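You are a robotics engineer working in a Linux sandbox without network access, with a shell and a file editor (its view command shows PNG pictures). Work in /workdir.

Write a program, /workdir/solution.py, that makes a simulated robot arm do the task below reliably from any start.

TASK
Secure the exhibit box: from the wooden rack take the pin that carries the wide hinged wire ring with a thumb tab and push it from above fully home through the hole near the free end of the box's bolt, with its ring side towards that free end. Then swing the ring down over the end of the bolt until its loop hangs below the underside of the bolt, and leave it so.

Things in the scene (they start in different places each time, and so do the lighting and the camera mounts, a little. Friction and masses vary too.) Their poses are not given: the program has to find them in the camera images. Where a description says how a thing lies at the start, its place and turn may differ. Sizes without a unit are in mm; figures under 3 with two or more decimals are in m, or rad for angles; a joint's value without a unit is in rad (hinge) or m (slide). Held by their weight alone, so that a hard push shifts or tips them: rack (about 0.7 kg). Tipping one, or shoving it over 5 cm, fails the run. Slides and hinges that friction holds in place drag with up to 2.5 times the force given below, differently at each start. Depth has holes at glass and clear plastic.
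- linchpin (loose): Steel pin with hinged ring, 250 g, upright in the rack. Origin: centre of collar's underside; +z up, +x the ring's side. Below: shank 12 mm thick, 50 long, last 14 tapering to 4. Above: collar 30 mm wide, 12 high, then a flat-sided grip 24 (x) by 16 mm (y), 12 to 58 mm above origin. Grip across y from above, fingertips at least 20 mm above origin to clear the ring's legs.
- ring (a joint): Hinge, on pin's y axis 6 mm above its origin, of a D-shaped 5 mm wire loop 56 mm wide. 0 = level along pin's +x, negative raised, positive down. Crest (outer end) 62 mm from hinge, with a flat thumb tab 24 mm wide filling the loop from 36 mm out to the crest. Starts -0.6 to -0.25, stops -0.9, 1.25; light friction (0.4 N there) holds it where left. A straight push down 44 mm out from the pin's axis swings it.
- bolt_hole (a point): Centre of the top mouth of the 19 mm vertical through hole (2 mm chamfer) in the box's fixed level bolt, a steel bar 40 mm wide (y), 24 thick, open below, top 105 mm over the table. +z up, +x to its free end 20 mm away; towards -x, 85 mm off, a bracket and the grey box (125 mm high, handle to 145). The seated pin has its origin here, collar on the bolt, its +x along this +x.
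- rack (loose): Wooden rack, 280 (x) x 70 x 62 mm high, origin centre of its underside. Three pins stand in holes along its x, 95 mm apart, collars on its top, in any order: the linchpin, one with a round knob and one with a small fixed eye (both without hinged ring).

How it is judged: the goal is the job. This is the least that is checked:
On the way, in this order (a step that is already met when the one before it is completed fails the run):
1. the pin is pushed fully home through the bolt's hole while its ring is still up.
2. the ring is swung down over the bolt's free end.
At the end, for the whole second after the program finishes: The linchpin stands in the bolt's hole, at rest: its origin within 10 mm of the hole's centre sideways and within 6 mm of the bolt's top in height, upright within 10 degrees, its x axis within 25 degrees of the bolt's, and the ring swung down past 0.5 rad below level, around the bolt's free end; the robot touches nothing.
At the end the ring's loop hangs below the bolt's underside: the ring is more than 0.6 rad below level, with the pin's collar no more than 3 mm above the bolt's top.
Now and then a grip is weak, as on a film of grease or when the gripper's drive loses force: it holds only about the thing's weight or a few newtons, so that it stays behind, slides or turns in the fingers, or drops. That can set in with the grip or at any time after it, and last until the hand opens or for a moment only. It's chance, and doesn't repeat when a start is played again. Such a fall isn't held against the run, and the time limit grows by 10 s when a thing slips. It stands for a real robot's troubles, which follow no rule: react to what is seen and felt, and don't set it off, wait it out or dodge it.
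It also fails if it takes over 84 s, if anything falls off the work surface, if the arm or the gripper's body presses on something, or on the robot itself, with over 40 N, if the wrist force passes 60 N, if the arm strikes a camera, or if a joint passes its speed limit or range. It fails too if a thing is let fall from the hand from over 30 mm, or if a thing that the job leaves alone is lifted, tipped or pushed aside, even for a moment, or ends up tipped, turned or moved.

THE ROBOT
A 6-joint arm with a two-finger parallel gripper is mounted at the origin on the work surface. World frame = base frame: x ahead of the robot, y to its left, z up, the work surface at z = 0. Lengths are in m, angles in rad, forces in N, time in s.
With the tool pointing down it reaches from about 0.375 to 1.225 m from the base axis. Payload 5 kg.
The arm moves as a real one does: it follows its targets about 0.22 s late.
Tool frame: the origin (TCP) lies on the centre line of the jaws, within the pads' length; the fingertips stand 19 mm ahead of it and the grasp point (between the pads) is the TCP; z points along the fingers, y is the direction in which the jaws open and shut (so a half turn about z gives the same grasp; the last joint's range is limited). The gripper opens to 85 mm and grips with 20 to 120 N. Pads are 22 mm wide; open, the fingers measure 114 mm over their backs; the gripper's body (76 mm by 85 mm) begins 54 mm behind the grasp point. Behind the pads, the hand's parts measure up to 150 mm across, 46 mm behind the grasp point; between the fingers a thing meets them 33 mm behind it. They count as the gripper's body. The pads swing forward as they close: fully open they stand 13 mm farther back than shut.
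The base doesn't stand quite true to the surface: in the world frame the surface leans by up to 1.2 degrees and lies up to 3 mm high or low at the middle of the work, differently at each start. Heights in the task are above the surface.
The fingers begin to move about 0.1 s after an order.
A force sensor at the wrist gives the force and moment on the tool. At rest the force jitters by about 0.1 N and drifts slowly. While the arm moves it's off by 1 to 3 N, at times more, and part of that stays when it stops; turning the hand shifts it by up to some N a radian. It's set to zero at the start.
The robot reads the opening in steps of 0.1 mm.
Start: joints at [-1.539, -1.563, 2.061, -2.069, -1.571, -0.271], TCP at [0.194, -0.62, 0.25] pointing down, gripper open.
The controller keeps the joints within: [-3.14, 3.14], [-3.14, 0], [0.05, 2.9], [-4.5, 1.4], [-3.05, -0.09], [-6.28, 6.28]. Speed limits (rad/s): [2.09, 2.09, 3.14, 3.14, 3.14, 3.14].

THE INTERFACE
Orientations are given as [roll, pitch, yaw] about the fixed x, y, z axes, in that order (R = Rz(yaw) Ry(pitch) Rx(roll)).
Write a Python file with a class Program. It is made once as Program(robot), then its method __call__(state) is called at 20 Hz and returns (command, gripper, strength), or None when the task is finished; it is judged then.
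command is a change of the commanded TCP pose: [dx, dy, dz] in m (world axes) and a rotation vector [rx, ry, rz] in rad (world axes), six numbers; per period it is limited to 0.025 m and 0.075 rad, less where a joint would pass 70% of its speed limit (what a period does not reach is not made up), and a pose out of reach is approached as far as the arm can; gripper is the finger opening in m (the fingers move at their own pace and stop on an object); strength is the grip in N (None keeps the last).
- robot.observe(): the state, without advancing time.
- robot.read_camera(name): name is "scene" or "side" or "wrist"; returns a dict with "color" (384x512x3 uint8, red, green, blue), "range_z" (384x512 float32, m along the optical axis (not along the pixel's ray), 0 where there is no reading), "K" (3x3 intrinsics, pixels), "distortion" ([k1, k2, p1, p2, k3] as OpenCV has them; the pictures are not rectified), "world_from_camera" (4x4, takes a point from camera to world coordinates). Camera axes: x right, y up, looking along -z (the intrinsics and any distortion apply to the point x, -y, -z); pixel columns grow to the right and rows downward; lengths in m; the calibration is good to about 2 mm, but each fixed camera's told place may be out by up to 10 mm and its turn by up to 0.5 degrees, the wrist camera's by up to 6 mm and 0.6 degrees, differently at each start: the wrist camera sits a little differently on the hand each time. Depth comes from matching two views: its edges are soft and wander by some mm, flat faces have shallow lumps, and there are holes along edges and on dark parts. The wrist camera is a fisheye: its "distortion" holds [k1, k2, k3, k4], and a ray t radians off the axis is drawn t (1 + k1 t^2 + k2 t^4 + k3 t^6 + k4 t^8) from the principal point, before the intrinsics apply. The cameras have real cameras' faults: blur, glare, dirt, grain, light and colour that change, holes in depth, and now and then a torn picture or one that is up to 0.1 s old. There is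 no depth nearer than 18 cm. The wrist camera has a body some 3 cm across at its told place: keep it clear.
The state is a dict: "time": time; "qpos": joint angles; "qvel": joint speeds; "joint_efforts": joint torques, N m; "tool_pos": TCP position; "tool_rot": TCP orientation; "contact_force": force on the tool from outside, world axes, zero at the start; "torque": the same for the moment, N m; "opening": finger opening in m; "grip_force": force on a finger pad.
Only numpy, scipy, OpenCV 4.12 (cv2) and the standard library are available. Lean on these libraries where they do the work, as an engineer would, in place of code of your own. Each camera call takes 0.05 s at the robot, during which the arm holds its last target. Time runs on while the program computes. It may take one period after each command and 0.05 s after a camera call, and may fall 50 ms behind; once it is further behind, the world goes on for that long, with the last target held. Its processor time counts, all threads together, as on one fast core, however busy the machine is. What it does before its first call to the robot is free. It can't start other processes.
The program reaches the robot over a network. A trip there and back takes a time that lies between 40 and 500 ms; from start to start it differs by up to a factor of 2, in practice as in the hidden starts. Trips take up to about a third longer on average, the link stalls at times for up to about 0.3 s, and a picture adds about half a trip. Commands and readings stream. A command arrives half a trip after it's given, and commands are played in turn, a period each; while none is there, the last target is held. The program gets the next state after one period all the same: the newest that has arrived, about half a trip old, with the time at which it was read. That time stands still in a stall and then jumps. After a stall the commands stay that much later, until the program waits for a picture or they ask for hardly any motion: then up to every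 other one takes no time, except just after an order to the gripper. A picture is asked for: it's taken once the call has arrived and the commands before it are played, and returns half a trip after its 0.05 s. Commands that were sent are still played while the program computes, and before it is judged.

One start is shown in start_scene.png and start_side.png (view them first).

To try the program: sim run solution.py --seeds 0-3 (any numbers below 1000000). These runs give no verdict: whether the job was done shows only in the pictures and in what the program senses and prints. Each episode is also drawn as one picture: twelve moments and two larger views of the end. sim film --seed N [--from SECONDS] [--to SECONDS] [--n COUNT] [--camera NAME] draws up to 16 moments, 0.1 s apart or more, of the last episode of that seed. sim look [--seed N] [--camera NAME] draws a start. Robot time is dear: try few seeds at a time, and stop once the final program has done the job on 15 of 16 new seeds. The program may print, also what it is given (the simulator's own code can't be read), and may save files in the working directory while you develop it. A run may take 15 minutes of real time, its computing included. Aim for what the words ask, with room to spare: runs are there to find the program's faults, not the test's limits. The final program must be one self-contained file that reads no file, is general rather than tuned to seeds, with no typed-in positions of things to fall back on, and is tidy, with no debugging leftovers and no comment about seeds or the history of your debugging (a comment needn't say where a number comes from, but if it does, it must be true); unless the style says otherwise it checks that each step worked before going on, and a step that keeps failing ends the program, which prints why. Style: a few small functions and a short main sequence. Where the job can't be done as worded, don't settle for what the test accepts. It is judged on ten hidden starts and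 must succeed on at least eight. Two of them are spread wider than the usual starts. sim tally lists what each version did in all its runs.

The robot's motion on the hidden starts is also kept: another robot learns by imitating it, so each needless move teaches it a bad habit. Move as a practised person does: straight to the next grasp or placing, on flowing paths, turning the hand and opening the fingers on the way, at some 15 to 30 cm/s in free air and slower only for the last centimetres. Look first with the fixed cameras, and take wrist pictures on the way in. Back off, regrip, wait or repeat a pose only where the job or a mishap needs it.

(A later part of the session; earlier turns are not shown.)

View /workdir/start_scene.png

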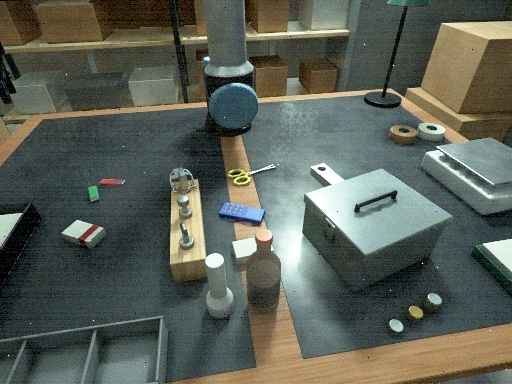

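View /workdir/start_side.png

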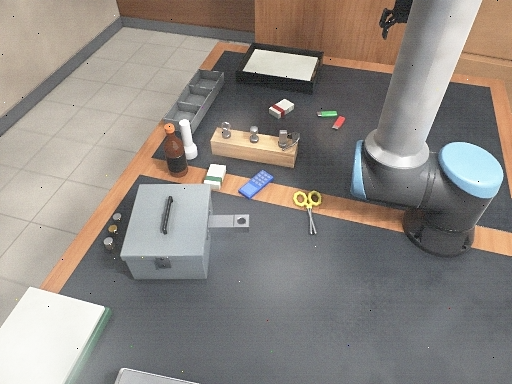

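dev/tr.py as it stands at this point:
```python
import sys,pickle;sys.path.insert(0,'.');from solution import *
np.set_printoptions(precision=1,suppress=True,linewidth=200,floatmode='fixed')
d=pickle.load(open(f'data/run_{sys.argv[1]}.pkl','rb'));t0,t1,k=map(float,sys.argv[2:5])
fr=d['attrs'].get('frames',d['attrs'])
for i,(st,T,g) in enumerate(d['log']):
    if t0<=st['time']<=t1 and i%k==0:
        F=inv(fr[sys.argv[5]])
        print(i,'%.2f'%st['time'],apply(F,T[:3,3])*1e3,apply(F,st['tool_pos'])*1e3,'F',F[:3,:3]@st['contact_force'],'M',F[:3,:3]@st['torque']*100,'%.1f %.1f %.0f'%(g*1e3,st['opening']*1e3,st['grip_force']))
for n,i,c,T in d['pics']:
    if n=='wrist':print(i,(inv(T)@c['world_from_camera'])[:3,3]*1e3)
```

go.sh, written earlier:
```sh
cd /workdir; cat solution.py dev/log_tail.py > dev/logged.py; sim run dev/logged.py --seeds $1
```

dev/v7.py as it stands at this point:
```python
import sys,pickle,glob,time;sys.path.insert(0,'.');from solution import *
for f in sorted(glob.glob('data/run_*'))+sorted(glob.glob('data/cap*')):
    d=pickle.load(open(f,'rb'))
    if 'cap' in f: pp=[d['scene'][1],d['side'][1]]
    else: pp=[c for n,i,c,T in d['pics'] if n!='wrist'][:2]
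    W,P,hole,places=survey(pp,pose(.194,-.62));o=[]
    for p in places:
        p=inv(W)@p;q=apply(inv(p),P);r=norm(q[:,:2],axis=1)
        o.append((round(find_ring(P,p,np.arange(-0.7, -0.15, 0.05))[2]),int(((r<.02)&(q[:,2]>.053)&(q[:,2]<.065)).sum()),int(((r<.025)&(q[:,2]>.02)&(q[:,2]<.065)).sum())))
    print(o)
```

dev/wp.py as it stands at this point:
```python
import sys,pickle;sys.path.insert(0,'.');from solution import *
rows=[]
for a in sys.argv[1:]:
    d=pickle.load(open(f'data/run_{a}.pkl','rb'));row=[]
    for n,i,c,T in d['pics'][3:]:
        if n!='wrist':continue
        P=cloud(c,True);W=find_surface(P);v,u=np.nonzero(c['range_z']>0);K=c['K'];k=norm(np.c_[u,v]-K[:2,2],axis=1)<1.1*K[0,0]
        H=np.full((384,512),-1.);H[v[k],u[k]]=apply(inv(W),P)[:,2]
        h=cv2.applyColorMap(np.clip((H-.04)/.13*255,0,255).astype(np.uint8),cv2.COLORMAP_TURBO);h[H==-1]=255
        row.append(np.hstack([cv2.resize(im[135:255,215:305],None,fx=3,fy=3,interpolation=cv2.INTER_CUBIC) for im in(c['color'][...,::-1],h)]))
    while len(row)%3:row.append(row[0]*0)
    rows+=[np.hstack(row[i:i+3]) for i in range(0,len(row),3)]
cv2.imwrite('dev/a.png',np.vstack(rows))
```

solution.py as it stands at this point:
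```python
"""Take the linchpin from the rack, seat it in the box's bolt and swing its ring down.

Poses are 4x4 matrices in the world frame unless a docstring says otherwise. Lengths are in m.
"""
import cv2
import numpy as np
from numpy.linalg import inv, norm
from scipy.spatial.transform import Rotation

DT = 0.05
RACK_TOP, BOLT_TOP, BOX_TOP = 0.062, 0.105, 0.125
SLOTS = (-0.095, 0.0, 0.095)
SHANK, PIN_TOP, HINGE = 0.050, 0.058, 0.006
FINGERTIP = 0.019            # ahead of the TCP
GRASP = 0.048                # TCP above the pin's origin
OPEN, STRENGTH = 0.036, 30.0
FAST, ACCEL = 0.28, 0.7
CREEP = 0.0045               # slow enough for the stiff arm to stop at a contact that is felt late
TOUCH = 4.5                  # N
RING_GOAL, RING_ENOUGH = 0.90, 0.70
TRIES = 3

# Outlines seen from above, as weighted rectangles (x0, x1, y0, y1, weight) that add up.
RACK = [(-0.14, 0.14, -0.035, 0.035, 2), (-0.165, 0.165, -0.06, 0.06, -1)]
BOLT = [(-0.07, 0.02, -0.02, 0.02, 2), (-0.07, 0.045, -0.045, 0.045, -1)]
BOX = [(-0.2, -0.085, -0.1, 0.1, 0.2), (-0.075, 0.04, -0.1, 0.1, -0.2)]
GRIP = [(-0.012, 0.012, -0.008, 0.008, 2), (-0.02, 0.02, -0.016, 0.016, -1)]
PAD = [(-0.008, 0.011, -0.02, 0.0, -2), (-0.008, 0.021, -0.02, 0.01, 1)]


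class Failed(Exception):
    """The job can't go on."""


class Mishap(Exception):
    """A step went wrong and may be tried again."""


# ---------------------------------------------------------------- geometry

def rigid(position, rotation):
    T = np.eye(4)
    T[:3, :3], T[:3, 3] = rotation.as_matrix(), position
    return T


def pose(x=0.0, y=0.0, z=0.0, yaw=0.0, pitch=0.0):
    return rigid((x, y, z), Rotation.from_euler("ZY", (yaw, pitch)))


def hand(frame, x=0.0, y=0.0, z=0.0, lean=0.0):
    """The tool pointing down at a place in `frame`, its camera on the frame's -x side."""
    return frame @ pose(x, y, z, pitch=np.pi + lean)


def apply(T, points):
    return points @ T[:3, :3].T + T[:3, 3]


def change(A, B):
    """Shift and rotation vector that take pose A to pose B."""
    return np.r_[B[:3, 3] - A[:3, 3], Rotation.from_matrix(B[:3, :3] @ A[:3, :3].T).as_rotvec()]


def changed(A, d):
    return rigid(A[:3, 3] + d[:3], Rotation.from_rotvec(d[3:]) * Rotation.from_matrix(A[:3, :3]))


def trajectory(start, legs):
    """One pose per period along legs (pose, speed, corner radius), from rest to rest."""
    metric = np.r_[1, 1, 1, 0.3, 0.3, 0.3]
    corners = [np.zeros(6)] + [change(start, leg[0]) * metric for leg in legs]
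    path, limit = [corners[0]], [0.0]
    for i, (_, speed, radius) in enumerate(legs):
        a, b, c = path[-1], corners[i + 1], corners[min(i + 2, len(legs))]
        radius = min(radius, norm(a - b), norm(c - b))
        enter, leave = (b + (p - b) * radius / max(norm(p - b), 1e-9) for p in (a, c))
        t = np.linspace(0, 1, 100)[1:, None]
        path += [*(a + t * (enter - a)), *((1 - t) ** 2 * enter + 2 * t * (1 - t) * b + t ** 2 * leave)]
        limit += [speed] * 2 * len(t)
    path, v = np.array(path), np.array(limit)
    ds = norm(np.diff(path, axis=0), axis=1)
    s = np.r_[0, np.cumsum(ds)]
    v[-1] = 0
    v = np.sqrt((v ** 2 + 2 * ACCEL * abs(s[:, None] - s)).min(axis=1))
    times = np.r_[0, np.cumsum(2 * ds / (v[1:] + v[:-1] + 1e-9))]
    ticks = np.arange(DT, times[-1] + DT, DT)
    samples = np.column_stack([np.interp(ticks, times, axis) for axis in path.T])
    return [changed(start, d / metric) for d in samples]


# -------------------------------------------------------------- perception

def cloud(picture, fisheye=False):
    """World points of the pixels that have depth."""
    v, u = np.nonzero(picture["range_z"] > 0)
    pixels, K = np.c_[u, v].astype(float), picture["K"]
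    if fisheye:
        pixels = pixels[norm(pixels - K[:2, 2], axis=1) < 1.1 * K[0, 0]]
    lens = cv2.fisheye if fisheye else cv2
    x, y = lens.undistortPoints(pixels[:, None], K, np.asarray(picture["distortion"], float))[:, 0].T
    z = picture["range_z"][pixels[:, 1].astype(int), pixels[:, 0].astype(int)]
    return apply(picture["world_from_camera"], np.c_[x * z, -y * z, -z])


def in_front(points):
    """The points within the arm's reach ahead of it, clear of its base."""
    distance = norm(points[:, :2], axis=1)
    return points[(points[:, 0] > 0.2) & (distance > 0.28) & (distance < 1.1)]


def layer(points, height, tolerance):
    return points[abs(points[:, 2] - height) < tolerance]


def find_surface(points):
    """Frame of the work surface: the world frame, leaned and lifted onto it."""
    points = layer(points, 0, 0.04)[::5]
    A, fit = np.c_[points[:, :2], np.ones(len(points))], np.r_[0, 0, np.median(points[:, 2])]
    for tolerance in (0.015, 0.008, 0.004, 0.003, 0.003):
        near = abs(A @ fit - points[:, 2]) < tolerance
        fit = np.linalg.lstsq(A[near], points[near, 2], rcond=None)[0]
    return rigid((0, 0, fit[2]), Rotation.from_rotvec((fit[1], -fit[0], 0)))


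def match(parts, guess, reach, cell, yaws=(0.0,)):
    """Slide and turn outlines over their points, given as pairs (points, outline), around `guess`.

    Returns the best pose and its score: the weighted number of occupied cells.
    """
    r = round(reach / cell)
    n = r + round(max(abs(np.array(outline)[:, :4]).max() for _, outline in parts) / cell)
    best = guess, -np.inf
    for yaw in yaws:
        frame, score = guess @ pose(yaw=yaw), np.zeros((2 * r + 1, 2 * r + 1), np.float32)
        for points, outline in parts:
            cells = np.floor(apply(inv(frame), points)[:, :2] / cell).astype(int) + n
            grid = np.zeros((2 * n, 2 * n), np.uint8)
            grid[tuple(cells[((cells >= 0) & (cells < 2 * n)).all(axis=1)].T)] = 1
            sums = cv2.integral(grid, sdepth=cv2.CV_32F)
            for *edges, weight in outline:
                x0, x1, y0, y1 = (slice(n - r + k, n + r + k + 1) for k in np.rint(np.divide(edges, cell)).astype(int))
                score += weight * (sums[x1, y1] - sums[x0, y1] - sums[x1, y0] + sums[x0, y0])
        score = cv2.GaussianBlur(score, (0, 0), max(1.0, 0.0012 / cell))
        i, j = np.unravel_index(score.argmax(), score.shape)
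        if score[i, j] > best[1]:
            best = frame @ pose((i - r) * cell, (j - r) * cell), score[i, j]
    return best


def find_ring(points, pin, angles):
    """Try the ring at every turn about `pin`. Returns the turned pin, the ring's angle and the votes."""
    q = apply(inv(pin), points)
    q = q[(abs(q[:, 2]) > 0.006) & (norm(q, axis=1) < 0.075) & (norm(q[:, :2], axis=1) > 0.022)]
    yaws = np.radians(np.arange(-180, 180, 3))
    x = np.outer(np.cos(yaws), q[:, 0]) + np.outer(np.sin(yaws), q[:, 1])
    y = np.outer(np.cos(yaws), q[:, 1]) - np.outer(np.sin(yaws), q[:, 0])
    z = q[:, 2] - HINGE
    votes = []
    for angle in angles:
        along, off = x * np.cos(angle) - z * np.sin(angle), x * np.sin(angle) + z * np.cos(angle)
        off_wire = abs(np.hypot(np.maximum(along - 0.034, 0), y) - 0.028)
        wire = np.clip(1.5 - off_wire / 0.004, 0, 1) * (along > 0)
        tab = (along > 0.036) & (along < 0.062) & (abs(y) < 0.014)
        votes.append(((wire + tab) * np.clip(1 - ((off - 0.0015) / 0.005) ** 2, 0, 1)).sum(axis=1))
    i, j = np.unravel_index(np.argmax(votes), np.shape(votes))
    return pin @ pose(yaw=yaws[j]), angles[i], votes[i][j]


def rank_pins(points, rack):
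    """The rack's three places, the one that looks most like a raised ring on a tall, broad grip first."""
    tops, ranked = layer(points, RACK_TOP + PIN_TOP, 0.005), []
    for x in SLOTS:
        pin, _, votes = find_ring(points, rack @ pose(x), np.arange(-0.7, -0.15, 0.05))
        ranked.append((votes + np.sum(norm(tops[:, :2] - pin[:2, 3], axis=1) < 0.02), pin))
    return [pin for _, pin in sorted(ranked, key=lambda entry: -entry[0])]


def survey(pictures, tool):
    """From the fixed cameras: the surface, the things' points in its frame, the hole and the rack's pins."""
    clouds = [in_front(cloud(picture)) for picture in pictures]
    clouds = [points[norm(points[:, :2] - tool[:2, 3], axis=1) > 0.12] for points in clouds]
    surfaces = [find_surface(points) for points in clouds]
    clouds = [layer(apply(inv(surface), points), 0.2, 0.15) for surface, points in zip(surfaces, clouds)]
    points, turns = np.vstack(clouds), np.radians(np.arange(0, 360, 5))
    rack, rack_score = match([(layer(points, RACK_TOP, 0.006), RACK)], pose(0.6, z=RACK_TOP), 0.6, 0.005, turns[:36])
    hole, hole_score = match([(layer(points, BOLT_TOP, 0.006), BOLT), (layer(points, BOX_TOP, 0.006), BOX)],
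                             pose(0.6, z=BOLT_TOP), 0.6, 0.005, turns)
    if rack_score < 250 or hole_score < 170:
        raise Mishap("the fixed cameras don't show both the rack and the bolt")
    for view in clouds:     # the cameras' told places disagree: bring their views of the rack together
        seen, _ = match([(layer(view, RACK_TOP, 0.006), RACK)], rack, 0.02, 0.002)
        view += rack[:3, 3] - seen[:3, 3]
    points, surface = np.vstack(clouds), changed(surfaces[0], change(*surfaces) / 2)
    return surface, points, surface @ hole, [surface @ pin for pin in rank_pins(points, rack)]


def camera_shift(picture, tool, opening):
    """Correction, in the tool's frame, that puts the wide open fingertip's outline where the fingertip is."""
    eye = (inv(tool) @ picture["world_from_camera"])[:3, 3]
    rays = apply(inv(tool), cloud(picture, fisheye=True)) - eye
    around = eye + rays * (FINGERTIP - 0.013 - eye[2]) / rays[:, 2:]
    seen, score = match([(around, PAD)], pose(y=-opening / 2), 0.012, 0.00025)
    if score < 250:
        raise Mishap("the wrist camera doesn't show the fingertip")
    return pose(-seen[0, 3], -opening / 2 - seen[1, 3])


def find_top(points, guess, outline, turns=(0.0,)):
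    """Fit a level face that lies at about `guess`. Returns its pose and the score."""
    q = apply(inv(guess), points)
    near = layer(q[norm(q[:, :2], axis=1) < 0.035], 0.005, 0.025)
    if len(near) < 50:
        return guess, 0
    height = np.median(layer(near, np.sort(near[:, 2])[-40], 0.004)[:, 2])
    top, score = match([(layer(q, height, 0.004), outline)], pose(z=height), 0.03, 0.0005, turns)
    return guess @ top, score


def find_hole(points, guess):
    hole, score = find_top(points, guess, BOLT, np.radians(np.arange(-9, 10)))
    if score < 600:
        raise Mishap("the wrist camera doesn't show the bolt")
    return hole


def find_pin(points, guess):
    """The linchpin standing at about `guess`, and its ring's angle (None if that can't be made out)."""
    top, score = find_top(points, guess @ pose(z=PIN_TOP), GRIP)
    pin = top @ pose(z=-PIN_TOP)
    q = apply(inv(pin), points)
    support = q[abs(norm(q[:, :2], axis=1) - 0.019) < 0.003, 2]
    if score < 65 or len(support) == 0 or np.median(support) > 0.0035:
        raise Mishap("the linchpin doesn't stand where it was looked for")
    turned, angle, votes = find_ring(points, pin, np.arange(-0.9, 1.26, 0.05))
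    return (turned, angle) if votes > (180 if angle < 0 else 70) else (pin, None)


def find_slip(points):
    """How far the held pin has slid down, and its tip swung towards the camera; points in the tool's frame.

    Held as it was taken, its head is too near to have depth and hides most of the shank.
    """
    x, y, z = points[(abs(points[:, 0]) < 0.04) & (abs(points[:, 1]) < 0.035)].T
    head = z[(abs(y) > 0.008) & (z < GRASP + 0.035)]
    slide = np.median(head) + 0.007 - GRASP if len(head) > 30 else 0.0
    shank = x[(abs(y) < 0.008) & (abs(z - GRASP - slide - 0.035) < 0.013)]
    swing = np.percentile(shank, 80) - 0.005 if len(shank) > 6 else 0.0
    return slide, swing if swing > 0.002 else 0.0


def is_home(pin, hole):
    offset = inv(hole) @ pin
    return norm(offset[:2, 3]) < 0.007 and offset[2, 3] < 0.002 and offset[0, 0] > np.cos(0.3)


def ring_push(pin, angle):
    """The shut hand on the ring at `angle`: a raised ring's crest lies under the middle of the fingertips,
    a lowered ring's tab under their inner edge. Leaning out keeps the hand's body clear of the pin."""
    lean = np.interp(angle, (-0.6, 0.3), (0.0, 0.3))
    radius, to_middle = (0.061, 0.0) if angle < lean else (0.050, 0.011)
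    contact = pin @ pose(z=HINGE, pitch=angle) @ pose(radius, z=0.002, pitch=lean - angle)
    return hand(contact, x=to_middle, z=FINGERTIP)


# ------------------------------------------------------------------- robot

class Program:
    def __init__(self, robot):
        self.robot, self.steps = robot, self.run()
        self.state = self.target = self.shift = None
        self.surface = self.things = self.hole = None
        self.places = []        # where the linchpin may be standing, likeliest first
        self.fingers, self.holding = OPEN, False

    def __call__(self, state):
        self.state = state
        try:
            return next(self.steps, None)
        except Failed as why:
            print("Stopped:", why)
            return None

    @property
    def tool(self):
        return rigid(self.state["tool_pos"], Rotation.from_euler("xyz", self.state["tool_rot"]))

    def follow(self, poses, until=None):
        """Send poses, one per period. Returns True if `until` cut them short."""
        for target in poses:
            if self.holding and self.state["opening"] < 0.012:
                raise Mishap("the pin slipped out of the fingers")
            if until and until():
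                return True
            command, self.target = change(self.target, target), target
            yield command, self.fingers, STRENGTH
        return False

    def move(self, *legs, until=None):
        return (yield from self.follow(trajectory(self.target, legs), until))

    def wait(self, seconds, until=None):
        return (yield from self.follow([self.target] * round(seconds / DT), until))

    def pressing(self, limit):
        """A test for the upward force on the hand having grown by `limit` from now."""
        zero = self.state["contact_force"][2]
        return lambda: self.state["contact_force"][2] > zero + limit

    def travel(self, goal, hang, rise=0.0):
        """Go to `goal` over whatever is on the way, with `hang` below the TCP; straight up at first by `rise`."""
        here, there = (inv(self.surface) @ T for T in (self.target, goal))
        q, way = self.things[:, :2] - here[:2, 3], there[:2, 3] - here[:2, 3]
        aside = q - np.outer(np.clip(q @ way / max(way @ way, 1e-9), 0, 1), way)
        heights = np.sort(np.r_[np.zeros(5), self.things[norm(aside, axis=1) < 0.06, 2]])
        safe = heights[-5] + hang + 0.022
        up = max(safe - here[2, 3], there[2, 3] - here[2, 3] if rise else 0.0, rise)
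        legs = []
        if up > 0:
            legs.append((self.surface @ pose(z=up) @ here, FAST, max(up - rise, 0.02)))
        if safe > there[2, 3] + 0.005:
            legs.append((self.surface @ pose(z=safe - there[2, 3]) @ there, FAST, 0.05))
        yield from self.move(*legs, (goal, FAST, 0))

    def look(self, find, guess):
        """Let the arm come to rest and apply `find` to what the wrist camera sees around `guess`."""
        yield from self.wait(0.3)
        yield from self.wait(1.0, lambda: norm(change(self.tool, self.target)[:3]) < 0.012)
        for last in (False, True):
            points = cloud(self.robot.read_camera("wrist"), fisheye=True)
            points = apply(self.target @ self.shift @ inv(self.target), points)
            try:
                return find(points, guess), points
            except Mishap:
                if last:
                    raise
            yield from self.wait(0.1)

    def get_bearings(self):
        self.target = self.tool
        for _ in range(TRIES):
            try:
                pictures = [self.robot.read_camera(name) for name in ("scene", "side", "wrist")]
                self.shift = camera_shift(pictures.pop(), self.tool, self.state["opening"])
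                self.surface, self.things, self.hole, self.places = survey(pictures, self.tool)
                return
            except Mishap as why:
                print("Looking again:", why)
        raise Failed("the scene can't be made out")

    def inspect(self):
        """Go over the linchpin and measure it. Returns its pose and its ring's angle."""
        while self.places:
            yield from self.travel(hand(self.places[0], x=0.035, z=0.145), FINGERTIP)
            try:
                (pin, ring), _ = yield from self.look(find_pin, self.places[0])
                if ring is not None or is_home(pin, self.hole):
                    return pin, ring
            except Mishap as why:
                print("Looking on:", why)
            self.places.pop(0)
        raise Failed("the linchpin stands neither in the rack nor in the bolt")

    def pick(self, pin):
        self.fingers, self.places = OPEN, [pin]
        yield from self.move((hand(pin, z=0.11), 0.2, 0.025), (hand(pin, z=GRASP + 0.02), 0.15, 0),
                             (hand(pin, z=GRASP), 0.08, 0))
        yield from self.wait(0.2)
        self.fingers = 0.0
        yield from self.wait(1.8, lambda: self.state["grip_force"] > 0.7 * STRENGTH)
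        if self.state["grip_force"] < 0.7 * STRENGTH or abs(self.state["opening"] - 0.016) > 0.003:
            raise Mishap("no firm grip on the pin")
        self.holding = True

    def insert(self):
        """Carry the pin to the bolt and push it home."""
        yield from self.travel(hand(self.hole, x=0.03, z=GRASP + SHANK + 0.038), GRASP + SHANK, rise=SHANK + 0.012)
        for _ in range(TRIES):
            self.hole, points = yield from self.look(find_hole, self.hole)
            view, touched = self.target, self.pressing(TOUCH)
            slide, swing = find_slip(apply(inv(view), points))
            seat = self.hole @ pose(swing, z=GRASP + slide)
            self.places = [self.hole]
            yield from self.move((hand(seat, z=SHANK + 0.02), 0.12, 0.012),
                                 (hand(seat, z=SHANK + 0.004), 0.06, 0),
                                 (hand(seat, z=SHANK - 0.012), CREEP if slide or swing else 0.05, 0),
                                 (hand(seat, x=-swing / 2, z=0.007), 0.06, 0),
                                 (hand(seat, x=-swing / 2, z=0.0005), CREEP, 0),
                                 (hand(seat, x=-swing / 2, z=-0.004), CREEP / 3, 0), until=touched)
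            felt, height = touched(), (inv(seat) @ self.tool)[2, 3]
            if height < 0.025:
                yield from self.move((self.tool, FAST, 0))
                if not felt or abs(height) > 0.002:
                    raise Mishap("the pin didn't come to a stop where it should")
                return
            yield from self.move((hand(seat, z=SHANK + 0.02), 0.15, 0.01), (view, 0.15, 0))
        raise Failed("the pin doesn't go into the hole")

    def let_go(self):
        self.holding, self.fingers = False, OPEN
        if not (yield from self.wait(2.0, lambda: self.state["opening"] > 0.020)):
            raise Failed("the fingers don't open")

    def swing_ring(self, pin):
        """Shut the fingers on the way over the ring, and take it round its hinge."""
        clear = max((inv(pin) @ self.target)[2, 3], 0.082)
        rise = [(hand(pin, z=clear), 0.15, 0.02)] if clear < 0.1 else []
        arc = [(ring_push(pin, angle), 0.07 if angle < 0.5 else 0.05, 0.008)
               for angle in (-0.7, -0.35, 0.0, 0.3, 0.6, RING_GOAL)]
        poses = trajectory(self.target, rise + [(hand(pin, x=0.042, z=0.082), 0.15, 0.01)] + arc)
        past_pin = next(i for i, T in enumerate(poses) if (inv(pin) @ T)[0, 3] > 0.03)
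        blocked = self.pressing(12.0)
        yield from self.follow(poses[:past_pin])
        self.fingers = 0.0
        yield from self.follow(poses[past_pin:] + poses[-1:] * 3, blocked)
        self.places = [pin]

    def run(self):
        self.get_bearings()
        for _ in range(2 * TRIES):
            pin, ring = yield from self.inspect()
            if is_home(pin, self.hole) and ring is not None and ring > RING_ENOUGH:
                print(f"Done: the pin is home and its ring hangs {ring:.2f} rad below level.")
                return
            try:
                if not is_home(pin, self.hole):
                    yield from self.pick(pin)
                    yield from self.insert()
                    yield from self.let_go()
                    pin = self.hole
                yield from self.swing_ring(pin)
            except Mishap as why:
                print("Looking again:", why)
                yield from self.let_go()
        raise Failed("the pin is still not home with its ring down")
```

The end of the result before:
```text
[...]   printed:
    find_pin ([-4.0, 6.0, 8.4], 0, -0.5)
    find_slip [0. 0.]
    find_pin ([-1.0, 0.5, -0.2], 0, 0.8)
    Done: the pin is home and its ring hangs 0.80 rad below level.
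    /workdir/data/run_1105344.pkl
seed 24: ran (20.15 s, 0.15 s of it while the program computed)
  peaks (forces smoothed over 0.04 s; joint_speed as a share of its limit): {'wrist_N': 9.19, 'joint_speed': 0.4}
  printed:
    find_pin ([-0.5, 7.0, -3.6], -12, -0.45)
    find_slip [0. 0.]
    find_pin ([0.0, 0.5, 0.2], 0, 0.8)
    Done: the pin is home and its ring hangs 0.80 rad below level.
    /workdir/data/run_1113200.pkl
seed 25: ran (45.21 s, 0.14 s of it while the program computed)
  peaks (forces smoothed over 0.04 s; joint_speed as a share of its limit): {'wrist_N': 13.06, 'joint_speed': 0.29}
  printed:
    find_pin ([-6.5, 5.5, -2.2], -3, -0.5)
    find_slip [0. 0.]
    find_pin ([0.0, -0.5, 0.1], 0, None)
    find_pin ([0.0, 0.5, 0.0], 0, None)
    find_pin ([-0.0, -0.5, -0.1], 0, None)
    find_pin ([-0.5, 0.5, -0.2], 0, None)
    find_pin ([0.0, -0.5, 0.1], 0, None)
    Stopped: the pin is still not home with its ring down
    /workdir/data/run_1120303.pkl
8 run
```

```bash
cd /workdir; sed -i "s/for n,i,c,T in d\['pics'\]\[3:\]/for n,i,c,T in d['pics'][3:6]/" dev/wp.py; python3 dev/wp.py 1127091 1116091 1120303 1113200; cat > dev/rv.py <<'E'
import sys,pickle,glob,time;sys.path.insert(0,'.');from solution import *
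import solution
fr=solution.find_ring
def ff(P,p,a):
    r=fr(P,p,a);print('ang %.2f v%.0f yaw %.0f'%(r[1],r[2],np.degrees(change(p,r[0])[5])),end=' ');return r
solution.find_ring=ff
np.set_printoptions(precision=0,suppress=True,linewidth=200)
for f in sorted(glob.glob('data/run_*')):
    d=pickle.load(open(f,'rb'));A=d['attrs'];n,i,c,T=[p for p in d['pics'][:8] if p[0]=='wrist'][-1]
    P=apply(T@A['shift']@inv(T),cloud(c,True));print(f,end=' ');p,_=find_pin(P,A['hole']);q=apply(inv(p),P)
    r=q[(abs(q[:,1])<.008)&(q[:,0]>.022)&(q[:,0]<.07)&(q[:,2]>-.07)];print(len(r));print(r[np.argsort(r[:,0])][::6][:,[0,2]].T*1e3)
E
python3 dev/rv.py
```

View /workdir/dev/a.png

```text
data/run_1095857.pkl ang 0.75 v96 yaw 3 37
[[ 27.  33.  35.  36.  39.  42.  52.]
 [ -4. -21. -25. -26. -30. -32. -59.]]
data/run_1105344.pkl ang 0.80 v72 yaw 0 22
[[ 29.  35.  37.  40.]
 [ -5. -30. -31. -34.]]
data/run_1110533.pkl ang 0.80 v92 yaw 3 34
[[ 29.  32.  33.  36.  39.  42.]
 [-21. -25. -27. -29. -32. -36.]]
data/run_1113200.pkl ang 0.80 v96 yaw 0 42
[[ 22.  29.  29.  32.  35.  38.  38.]
 [  3. -20. -23. -26. -27. -31. -33.]]
data/run_1116091.pkl ang 0.85 v66 yaw 0 26
[[ 25.  29.  32.  35.  39.]
 [ -4. -24. -30. -32. -41.]]
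data/run_1118399.pkl ang 0.80 v73 yaw 0 30
[[ 25.  32.  34.  37.  38.]
 [ -4. -24. -28. -30. -35.]]
data/run_1120303.pkl ang 0.85 v41 yaw 6 8
[[ 33.  39.]
 [-20. -37.]]
data/run_1120828.pkl ang 0.90 v38 yaw 0 7
[[ 34.  40.]
 [-35. -51.]]
data/run_1127091.pkl ang 0.90 v41 yaw 0 10
[[ 33.  39.]
 [-27. -44.]]
```

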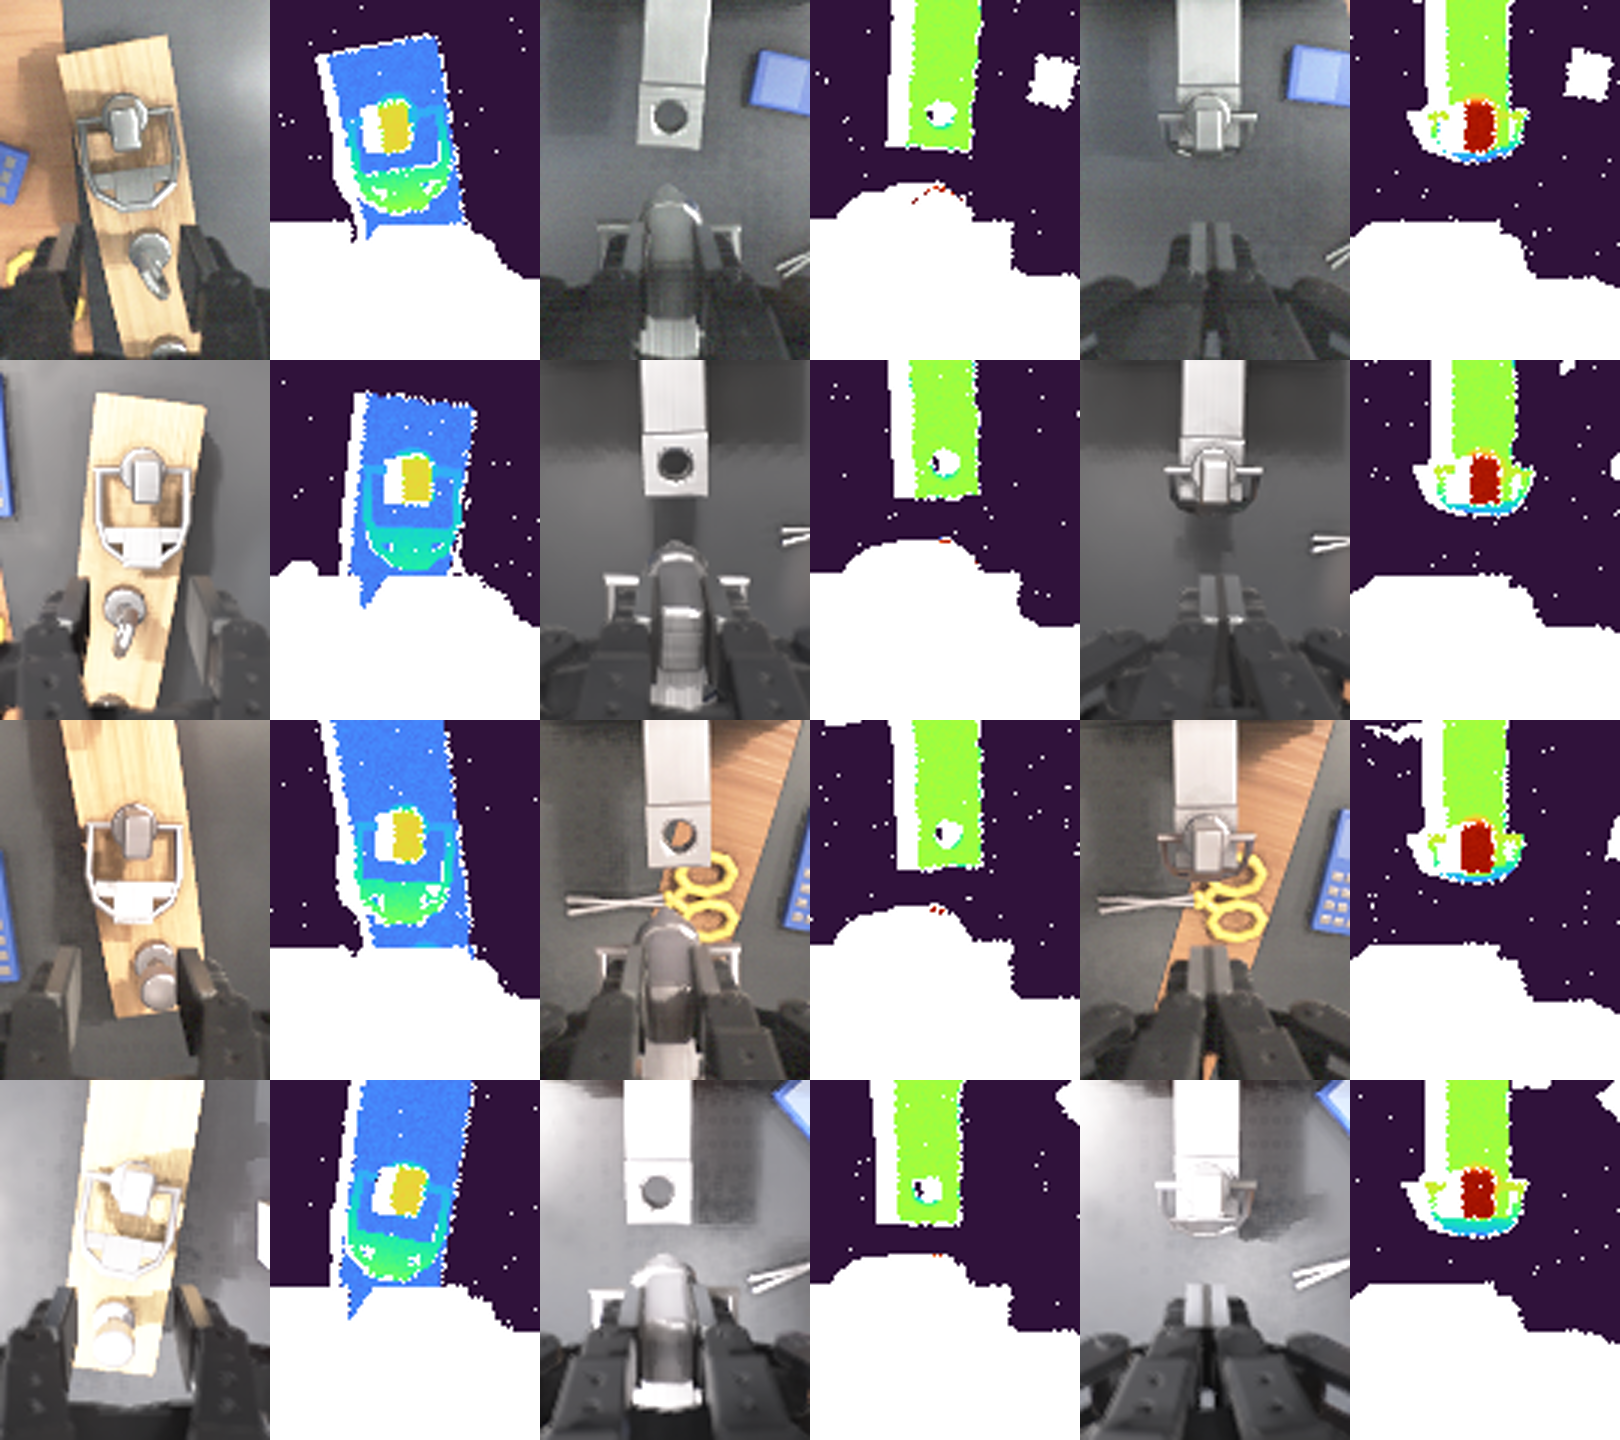

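```bash
cd /workdir; python3 - <<'E'
s=open('solution.py').read()
def rep(a,b):
    global s
    assert s.count(a)==1,a
    s=s.replace(a,b)
rep('''            yield from self.travel(hand(self.places[0], x=0.035, z=0.145), FINGERTIP)
            try:
                (pin, ring), _ = yield from self.look(find_pin, self.places[0])
''','''            place = self.places[0]
            at_bolt = norm(change(place, self.hole)[:3]) < 0.03     # a lowered ring only shows from its own side
            view = hand(place, x=0.075, z=0.13, lean=LEAN) if at_bolt else hand(place, x=0.035, z=0.145)
            yield from self.travel(view, FINGERTIP)
            try:
                (pin, ring), _ = yield from self.look(find_pin, place)
''')
rep("(-0.6, 0.3), (0.0, 0.3))","(-0.6, 0.3), (0.0, LEAN))")
rep("TRIES = 3","LEAN = 0.3                   # of the hand, away from the pin, while it pushes the ring\nTRIES = 3")
rep("[0, 3] > 0.03)","[0, 3] > 0.038)")
open('solution.py','w').write(s)
E
rm data/run_*; bash dev/go.sh 19,25 | grep -v drawn; python3 dev/rv.py | grep ang
cat > dev/fault.py <<'E'
import sys
s=open('solution.py').read();k=sys.argv[1]
def rep(a,b):
    global s
    assert s.count(a)==1,a
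    s=s.replace(a,b)
if k=='slide': rep("self.fingers, self.places = OPEN, [pin]\n","self.fingers, self.places = OPEN, [pin]\n        pin = pin @ pose(z=0.016)\n")
if k=='small': rep("self.fingers, self.places = OPEN, [pin]\n","self.fingers, self.places = OPEN, [pin]\n        pin = pin @ pose(z=0.005)\n")
if k in('tilt','away'):
    a=-.09 if k=='tilt' else .07
    rep("self.fingers, self.places = OPEN, [pin]\n",f"self.fingers, self.places = OPEN, [pin]\n        pin = pin @ pose(z=GRASP, pitch={a}) @ pose(z=-GRASP)\n")
if k=='slot': rep("for pin in rank_pins(points, rack)]","for pin in [rank_pins(points, rack)[i] for i in (1,0,2)]]")
if k=='ring': rep("0.3, 0.6, RING_GOAL)]","0.3, 0.6, RING_GOAL)[:6 if hasattr(self,'once') else 4]]\n        self.once=1")
if k=='drop': rep("            command, self.target = change","""            if self.holding and norm(change(target,self.hole)[:2])<0.17: self.fingers=0.03; self.n=getattr(self,'n',0)+1
            if getattr(self,'n',0)>8 and self.holding: self.fingers=0.
            command, self.target = change""")
open('dev/faulty.py','w').write(s+open('dev/log_tail.py').read())
E
i=30; for k in slide small tilt away slot ring; do echo "== $k"; python3 dev/fault.py $k; sd=$i; [ $k = slot ] && sd=4; sim run dev/faulty.py --seeds $sd | grep -v drawn; i=$((i+1)); done
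```

```text
seed 19: ran (19.74 s, 0.16 s of it while the program computed)
  peaks (forces smoothed over 0.04 s; joint_speed as a share of its limit): {'wrist_N': 9.09, 'joint_speed': 0.27}
  printed:
    find_pin ([1.0, -1.5, -0.5], 9, -0.55)
    find_slip [0. 0.]
    find_pin ([1.0, -0.5, 0.1], 3, 0.9)
    Done: the pin is home and its ring hangs 0.90 rad below level.
    /workdir/data/run_1127091.pkl
seed 25: ran (25.06 s, 0.16 s of it while the program computed)
  peaks (forces smoothed over 0.04 s; joint_speed as a share of its limit): {'wrist_N': 11.57, 'joint_speed': 0.32}
  printed:
    find_pin ([-7.0, 5.5, -2.1], -3, -0.5)
    find_slip [6. 0.]
    find_pin ([0.5, -0.0, 0.6], 0, 0.9)
    Done: the pin is home and its ring hangs 0.90 rad below level.
    /workdir/data/run_1120303.pkl
2 run
data/run_1120303.pkl ang 0.90 v127 yaw 0 69
data/run_1127091.pkl ang 0.90 v142 yaw 3 65
== slide
seed 30: ran (25.77 s, 0.16 s of it while the program computed)
  peaks (forces smoothed over 0.04 s; joint_speed as a share of its limit): {'wrist_N': 40.93, 'joint_speed': 0.3}
  printed:
    find_pin ([2.0, 8.5, -3.0], -3, -0.3)
    find_slip [14.1  0. ]
    Looking again: the pin didn't come to a stop where it should
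    find_pin ([-1.0, -1.0, 0.5], -3, -0.3)
    find_pin ([2.0, 1.5, -0.2], 0, 0.9)
    Done: the pin is home and its ring hangs 0.90 rad below level.
    /workdir/data/run_1100236.pkl
1 run
== small
seed 31: ran (23.23 s, 0.17 s of it while the program computed)
  peaks (forces smoothed over 0.04 s; joint_speed as a share of its limit): {'wrist_N': 38.19, 'joint_speed': 0.4}
  printed:
    find_pin ([-1.0, 2.0, -5.9], 0, -0.55)
    find_slip [0. 0.]
    Looking again: the pin didn't come to a stop where it should
    find_pin ([1.0, 1.0, -0.2], 0, -0.6)
    find_pin ([-0.5, 0.0, 0.3], 0, 0.85)
    Done: the pin is home and its ring hangs 0.85 rad below level.
    /workdir/data/run_1101501.pkl
1 run
== tilt
seed 32: ran (24.0 s, 0.16 s of it while the program computed)
  peaks (forces smoothed over 0.04 s; joint_speed as a share of its limit): {'wrist_N': 14.64, 'joint_speed': 0.32}
  printed:
    find_pin ([-2.5, 9.0, -2.3], -3, -0.5)
    find_slip [0.  6.1]
    find_pin ([-0.5, 1.5, 0.4], 0, 0.85)
    Done: the pin is home and its ring hangs 0.85 rad below level.
    /workdir/data/run_1131279.pkl
1 run
== away
seed 33: ran (21.32 s, 0.15 s of it while the program computed)
  peaks (forces smoothed over 0.04 s; joint_speed as a share of its limit): {'wrist_N': 11.65, 'joint_speed': 0.32}
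  printed:
    find_pin ([-1.0, 6.5, -0.2], -6, -0.6)
    find_slip [0. 0.]
    find_pin ([3.0, -0.5, -0.2], 0, 0.9)
    Done: the pin is home and its ring hangs 0.90 rad below level.
    /workdir/data/run_1130424.pkl
1 run
== slot
seed 4: ran (25.43 s, 0.19 s of it while the program computed)
  peaks (forces smoothed over 0.04 s; joint_speed as a share of its limit): {'wrist_N': 10.58, 'joint_speed': 0.35}
  printed:
    Looking on: the linchpin doesn't stand where it was looked for
    find_pin ([2.0, 0.5, -6.1], -3, -0.25)
    find_slip [0. 0.]
    find_pin ([-1.5, -1.0, -0.1], 0, 0.8)
    Done: the pin is home and its ring hangs 0.80 rad below level.
    /workdir/data/run_1127425.pkl
1 run
== ring
seed 35: ran (26.48 s, 0.17 s of it while the program computed)
  peaks (forces smoothed over 0.04 s; joint_speed as a share of its limit): {'wrist_N': 15.07, 'joint_speed': 0.3}
  printed:
    find_pin ([1.0, -4.0, -2.1], 3, -0.55)
    find_slip [0. 0.]
    find_pin ([-0.0, -2.5, -0.4], -3, 0.35)
    find_pin ([-0.0, -0.0, 0.2], 3, 0.9)
    Done: the pin is home and its ring hangs 0.90 rad below level.
    /workdir/data/run_1125569.pkl
1 run
```

```bash
cd /workdir; python3 dev/tr.py 1120303 7 20 4 hole | cut -c1-130; python3 dev/fault.py drop; sim run dev/faulty.py --seeds 36-38
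```

```text
96 7.10 [  2.0 277.3   5.2] [  2.1 277.2   8.6] F [-0.0  0.4 -0.8] M [-0.9  1.6  0.4] 0.0 36.0 0
100 7.22 [  2.0 277.3   5.2] [  2.0 277.2   6.2] F [-0.9  0.5  0.4] M [-0.5  1.3  0.4] 0.0 32.4 0
104 7.56 [  2.0 277.3  19.2] [  1.9 277.5   5.6] F [ 0.8 -1.7  7.5] M [-69.7 -40.5   0.9] 0.0 15.5 34
108 7.77 [  2.0 277.3  61.2] [  1.9 277.5   5.5] F [-0.2  0.3  3.1] M [-2.5  3.3 -1.3] 0.0 15.5 30
112 7.96 [  3.4 265.2 114.7] [  1.9 277.4   5.5] F [-0.5  0.8  0.1] M [12.0 10.5  0.4] 0.0 15.7 17
116 8.18 [  8.9 218.7 138.0] [  2.2 277.0  14.3] F [-0.2  0.5 -3.7] M [1.2 7.3 1.4] 0.0 15.3 37
120 8.37 [ 15.2 165.6 138.3] [  2.0 277.3  42.8] F [-0.9  0.8 -4.1] M [2.7 4.1 1.6] 0.0 15.3 37
124 8.57 [ 21.6 112.5 138.3] [  2.3 271.5  91.5] F [-2.2  1.1 -2.4] M [21.8  7.0 -0.0] 0.0 15.3 37
128 8.78 [ 27.9  59.3 138.3] [  6.1 236.6 128.4] F [-0.7  0.4 -0.1] M [11.2  6.0  0.8] 0.0 15.3 37
132 8.92 [ 33.4  13.0 138.3] [ 10.3 201.5 136.1] F [-2.3  0.4 -0.4] M [ 1.5  4.6 -0.1] 0.0 15.3 37
136 9.18 [ 35.8  -7.5 138.3] [ 18.3 133.5 138.4] F [-0.3  0.0 -2.2] M [-1.2  4.2  0.5] 0.0 15.3 37
140 9.37 [ 36.0  -9.0 138.3] [ 24.3  82.7 138.5] F [-0.8  0.1 -1.9] M [-10.0   3.8   0.5] 0.0 15.3 37
144 9.53 [ 36.0  -9.0 138.3] [ 28.9  43.6 138.5] F [-0.4 -0.7 -3.5] M [-10.2   4.2  -0.8] 0.0 15.3 37
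148 9.72 [ 36.0  -9.0 138.3] [ 33.5   8.6 138.3] F [ 0.1 -0.4 -2.4] M [-17.4   0.0   0.5] 0.0 15.3 37
152 10.58 [ 29.1  -7.3 135.6] [ 36.1  -9.1 138.2] F [-0.4  0.3 -2.1] M [-0.8  3.3  0.1] 0.0 15.3 37
156 10.77 [  8.3  -2.1 127.1] [ 36.1  -9.1 138.2] F [-0.3  0.3 -2.2] M [-1.5  4.8 -0.2] 0.0 15.3 37
160 10.95 [ -0.0   0.0 110.5] [ 36.0  -9.1 138.2] F [-0.6  0.3 -2.1] M [-0.8  2.1  0.8] 0.0 15.3 37
164 11.16 [ -0.0   0.0 107.3] [ 30.0  -7.6 135.8] F [-0.9  0.0 -1.7] M [0.7 3.2 1.3] 0.0 15.3 37
168 11.37 [  0.0  -0.0 106.4] [ 15.5  -3.9 129.9] F [-1.6 -0.1 -1.3] M [0.6 6.4 1.0] 0.0 15.3 37
172 11.56 [  0.0  -0.0 105.5] [  3.5  -0.8 117.2] F [-0.8  1.0 -1.1] M [ 1.2 12.6  2.3] 0.0 15.3 37
176 11.77 [ -0.0   0.0 104.6] [  0.7  -0.2 108.8] F [-0.7  0.1 -1.8] M [-0.7  6.4  0.5] 0.0 15.3 37
180 11.97 [ -0.0  -0.0 103.7] [  0.2  -0.1 106.8] F [-0.8  0.0 -1.9] M [ 0.5  5.0 -0.3] 0.0 15.3 37
184 12.12 [ -0.0  -0.0 102.8] [  0.1  -0.1 105.9] F [-0.4 -0.0 -2.0] M [0.6 2.5 0.8] 0.0 15.3 37
188 12.37 [  0.0   0.0 101.9] [  0.1  -0.1 104.8] F [-0.6  0.5 -2.0] M [-0.6  2.8  0.7] 0.0 15.3 37
192 12.57 [  0.0  -0.0 101.0] [  0.1  -0.1 103.9] F [-0.3  0.4 -1.9] M [0.6 4.1 2.4] 0.0 15.3 37
196 12.77 [ -0.0   0.0 100.1] [  0.1  -0.1 103.0] F [-0.7  0.6 -2.0] M [0.3 3.2 0.4] 0.0 15.3 37
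200 12.97 [ 0.0 -0.0 99.2] [  0.1  -0.1 102.1] F [-0.6  0.3 -2.2] M [-0.6  5.6  1.1] 0.0 15.3 37
204 13.17 [-0.0 -0.0 98.3] [  0.1  -0.1 101.2] F [-0.7  0.3 -2.2] M [-0.4  4.4  1.0] 0.0 15.3 37
208 13.38 [ 0.0 -0.0 97.4] [  0.1  -0.1 100.3] F [-0.5  0.4 -1.9] M [-1.6  3.1  1.9] 0.0 15.3 37
212 13.55 [ 0.0 -0.0 96.5] [ 0.1 -0.1 99.5] F [-0.2  0.2 -2.0] M [-1.5  4.7  0.6] 0.0 15.3 37
216 13.77 [-0.0 -0.0 95.6] [ 0.1 -0.1 98.5] F [-0.5  0.3 -1.9] M [ 0.1  5.7 -0.9] 0.0 15.3 37
220 13.95 [ 0.0 -0.0 94.7] [ 0.1 -0.1 97.7] F [-0.4  0.2 -2.1] M [-0.6  3.7  0.6] 0.0 15.3 37
224 14.17 [ 0.0 -0.0 93.8] [ 0.1 -0.1 96.7] F [-0.4 -0.1 -2.1] M [-1.5  3.5  1.7] 0.0 15.3 37
228 14.38 [ 0.0 -0.0 92.9] [ 0.1 -0.1 95.8] F [-0.7  0.3 -1.7] M [ 0.1  3.8 -0.2] 0.0 15.3 37
232 14.58 [ 0.0  0.0 92.0] [ 0.1 -0.1 94.9] F [-0.7 -0.0 -1.8] M [-1.3  4.5 -0.1] 0.0 15.3 37
236 14.75 [ 0.0 -0.0 82.3] [ 0.1 -0.1 94.1] F [-0.3  0.2 -2.1] M [-0.5  3.8  0.5] 0.0 15.3 37
240 14.97 [ 0.0 -0.0 70.3] [ 0.1 -0.1 93.1] F [-0.9 -0.2 -1.8] M [-1.0  4.2  0.2] 0.0 15.3 37
244 15.18 [-0.0  0.0 60.9] [ 0.1 -0.1 92.1] F [-0.5  0.1 -1.6] M [-0.0  4.1  0.7] 0.0 15.3 37
248 15.36 [-0.0  0.0 60.0] [ 0.0 -0.0 86.6] F [-0.5  0.2 -1.4] M [-0.7  4.1 -1.5] 0.0 15.3 37
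252 15.53 [ 0.0 -0.0 59.1] [ 0.1 -0.0 77.3] F [-0.8  0.7 -1.9] M [-1.2  3.1  1.2] 0.0 15.3 37
256 15.78 [ 0.0 -0.0 58.2] [ 0.2 -0.1 64.3] F [-0.3  0.3 -2.3] M [-1.2  3.2  0.6] 0.0 15.3 37
260 15.93 [ 0.0 -0.0 57.3] [ 0.2 -0.1 61.1] F [-0.7  0.3 -2.2] M [-0.3  3.4  1.5] 0.0 15.3 37
264 16.11 [ 0.0 -0.0 56.4] [ 0.2 -0.1 59.7] F [-0.6  0.2 -1.9] M [0.5 3.0 0.5] 0.0 15.3 37
268 16.37 [-0.0  0.0 55.5] [ 0.1 -0.1 58.4] F [-0.4 -0.2 -2.1] M [0.2 4.3 1.8] 0.0 15.3 37
272 16.56 [ 0.0 -0.0 54.6] [ 0.1 -0.1 57.6] F [-0.5  0.0 -2.3] M [-0.7  4.1  0.9] 0.0 15.3 37
276 16.77 [ 0.0 -0.0 54.2] [ 0.1 -0.1 56.6] F [-0.4  0.1 -2.0] M [-0.6  4.7  1.5] 0.0 15.3 37
280 16.97 [ 0.0 -0.0 53.9] [ 0.1 -0.1 55.7] F [-0.7  0.5 -2.1] M [ 0.7  3.4 -0.8] 0.0 15.3 37
284 17.16 [ 0.0 -0.0 53.6] [ 0.1 -0.1 54.9] F [-0.4  0.2 -2.0] M [-1.5  3.4 -0.0] 0.0 15.3 37
288 17.33 [ 0.0 -0.0 53.3] [ 0.1 -0.1 54.3] F [-0.3  0.1 -2.1] M [-2.0  3.3 -0.7] 0.0 15.3 37
292 17.55 [ 0.0 -0.0 53.0] [ 0.1 -0.1 53.9] F [-0.4  0.1 -2.0] M [-0.4  3.8  1.5] 0.0 15.3 37
296 17.77 [ 0.0 -0.0 52.7] [ 0.0 -0.0 53.6] F [ 0.2 -0.2  1.5] M [-18.2 -23.0  -0.1] 0.0 15.3 37
300 17.98 [-0.0  0.0 53.6] [-0.1  0.1 53.5] F [ 0.8 -0.7  5.8] M [-34.5 -52.8  -0.3] 36.0 15.3 38
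304 18.17 [-0.0  0.0 53.6] [-0.3  0.2 53.5] F [ 1.3 -1.1  9.5] M [-45.0 -78.9  -0.4] 36.0 15.3 39
308 18.38 [-0.0  0.0 53.6] [-0.3  0.2 53.5] F [0.9 0.3 6.8] M [ -5.9 -56.9  -0.4] 36.0 15.3 38
312 18.56 [-0.0  0.0 57.1] [ 0.0 -0.0 53.5] F [-0.3  0.1  0.5] M [-1.2  2.4  0.9] 36.0 35.3 0
316 18.77 [ 8.5  0.0 79.6] [-0.0 -0.0 53.6] F [-0.6  0.3  0.1] M [-0.7  2.1  1.2] 36.0 36.0 0
320 18.97 [37.9 -0.0 80.9] [-0.0 -0.0 53.6] F [-0.2  0.4  0.0] M [-1.6  1.9 -0.0] 36.0 36.0 0
324 19.18 [45.9 -0.0 66.0] [ 0.1 -0.1 56.7] F [-0.9  0.6 -0.7] M [-0.7  2.6  1.0] 0.0 36.0 0
328 19.38 [51.2  0.0 57.7] [ 6.7  0.2 73.1] F [-0.9  0.4  0.3] M [-1.3 13.2  2.0] 0.0 36.0 0
332 19.56 [56.4  0.0 50.1] [27.6  0.3 79.5] F [0.1 0.1 1.8] M [-1.0 -5.8  1.6] 0.0 31.3 0
336 19.74 [59.7  0.0 42.8] [41.6  0.1 71.3] F [-1.0  0.7  0.3] M [ 0.4 -0.3  1.4] 0.0 4.0 0
340 19.97 [62.0 -0.0 35.6] [49.3  0.0 60.5] F [-1.4 -0.3 -0.3] M [-0.7 -3.9  1.8] 0.0 0.0 0
0 [  66.8   -4.8 -123.4]
63 [  66.6   -4.5 -123.4]
150 [  66.7   -4.7 -123.2]
400 [  66.8   -4.8 -123.2]
seed 36: ran (15.4 s, 0.18 s of it while the program computed)
  peaks (forces smoothed over 0.04 s; joint_speed as a share of its limit): {'wrist_N': 11.37, 'joint_speed': 0.27}
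  printed:
    find_pin ([-5.0, 1.5, -6.2], 6, -0.55)
    Looking again: the pin slipped out of the fingers
    Looking on: the linchpin doesn't stand where it was looked for
    Stopped: the linchpin stands neither in the rack nor in the bolt
    /workdir/data/run_1120143.pkl
seed 37: ran (17.24 s, 0.19 s of it while the program computed)
  peaks (forces smoothed over 0.04 s; joint_speed as a share of its limit): {'wrist_N': 6.45, 'joint_speed': 0.24}
  printed:
    find_pin ([2.5, 7.5, -8.9], -3, -0.4)
    Looking again: the pin slipped out of the fingers
    Looking on: the linchpin doesn't stand where it was looked for
    Stopped: the linchpin stands neither in the rack nor in the bolt
    /workdir/data/run_1132985.pkl
seed 38: ran (16.25 s, 0.17 s of it while the program computed)
  peaks (forces smoothed over 0.04 s; joint_speed as a share of its limit): {'wrist_N': 5.34, 'joint_speed': 0.3}
  printed:
    find_pin ([-2.0, 8.0, -2.9], 0, -0.4)
    Looking again: the pin slipped out of the fingers
    Looking on: the linchpin doesn't stand where it was looked for
    Stopped: the linchpin stands neither in the rack nor in the bolt
    /workdir/data/run_1092002.pkl
seed 36 drawn, picture: /workdir/pics/film_66_36.png
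seed 37 drawn, picture: /workdir/pics/film_66_37.png
seed 38 drawn, picture: /workdir/pics/film_66_38.png
3 run
```

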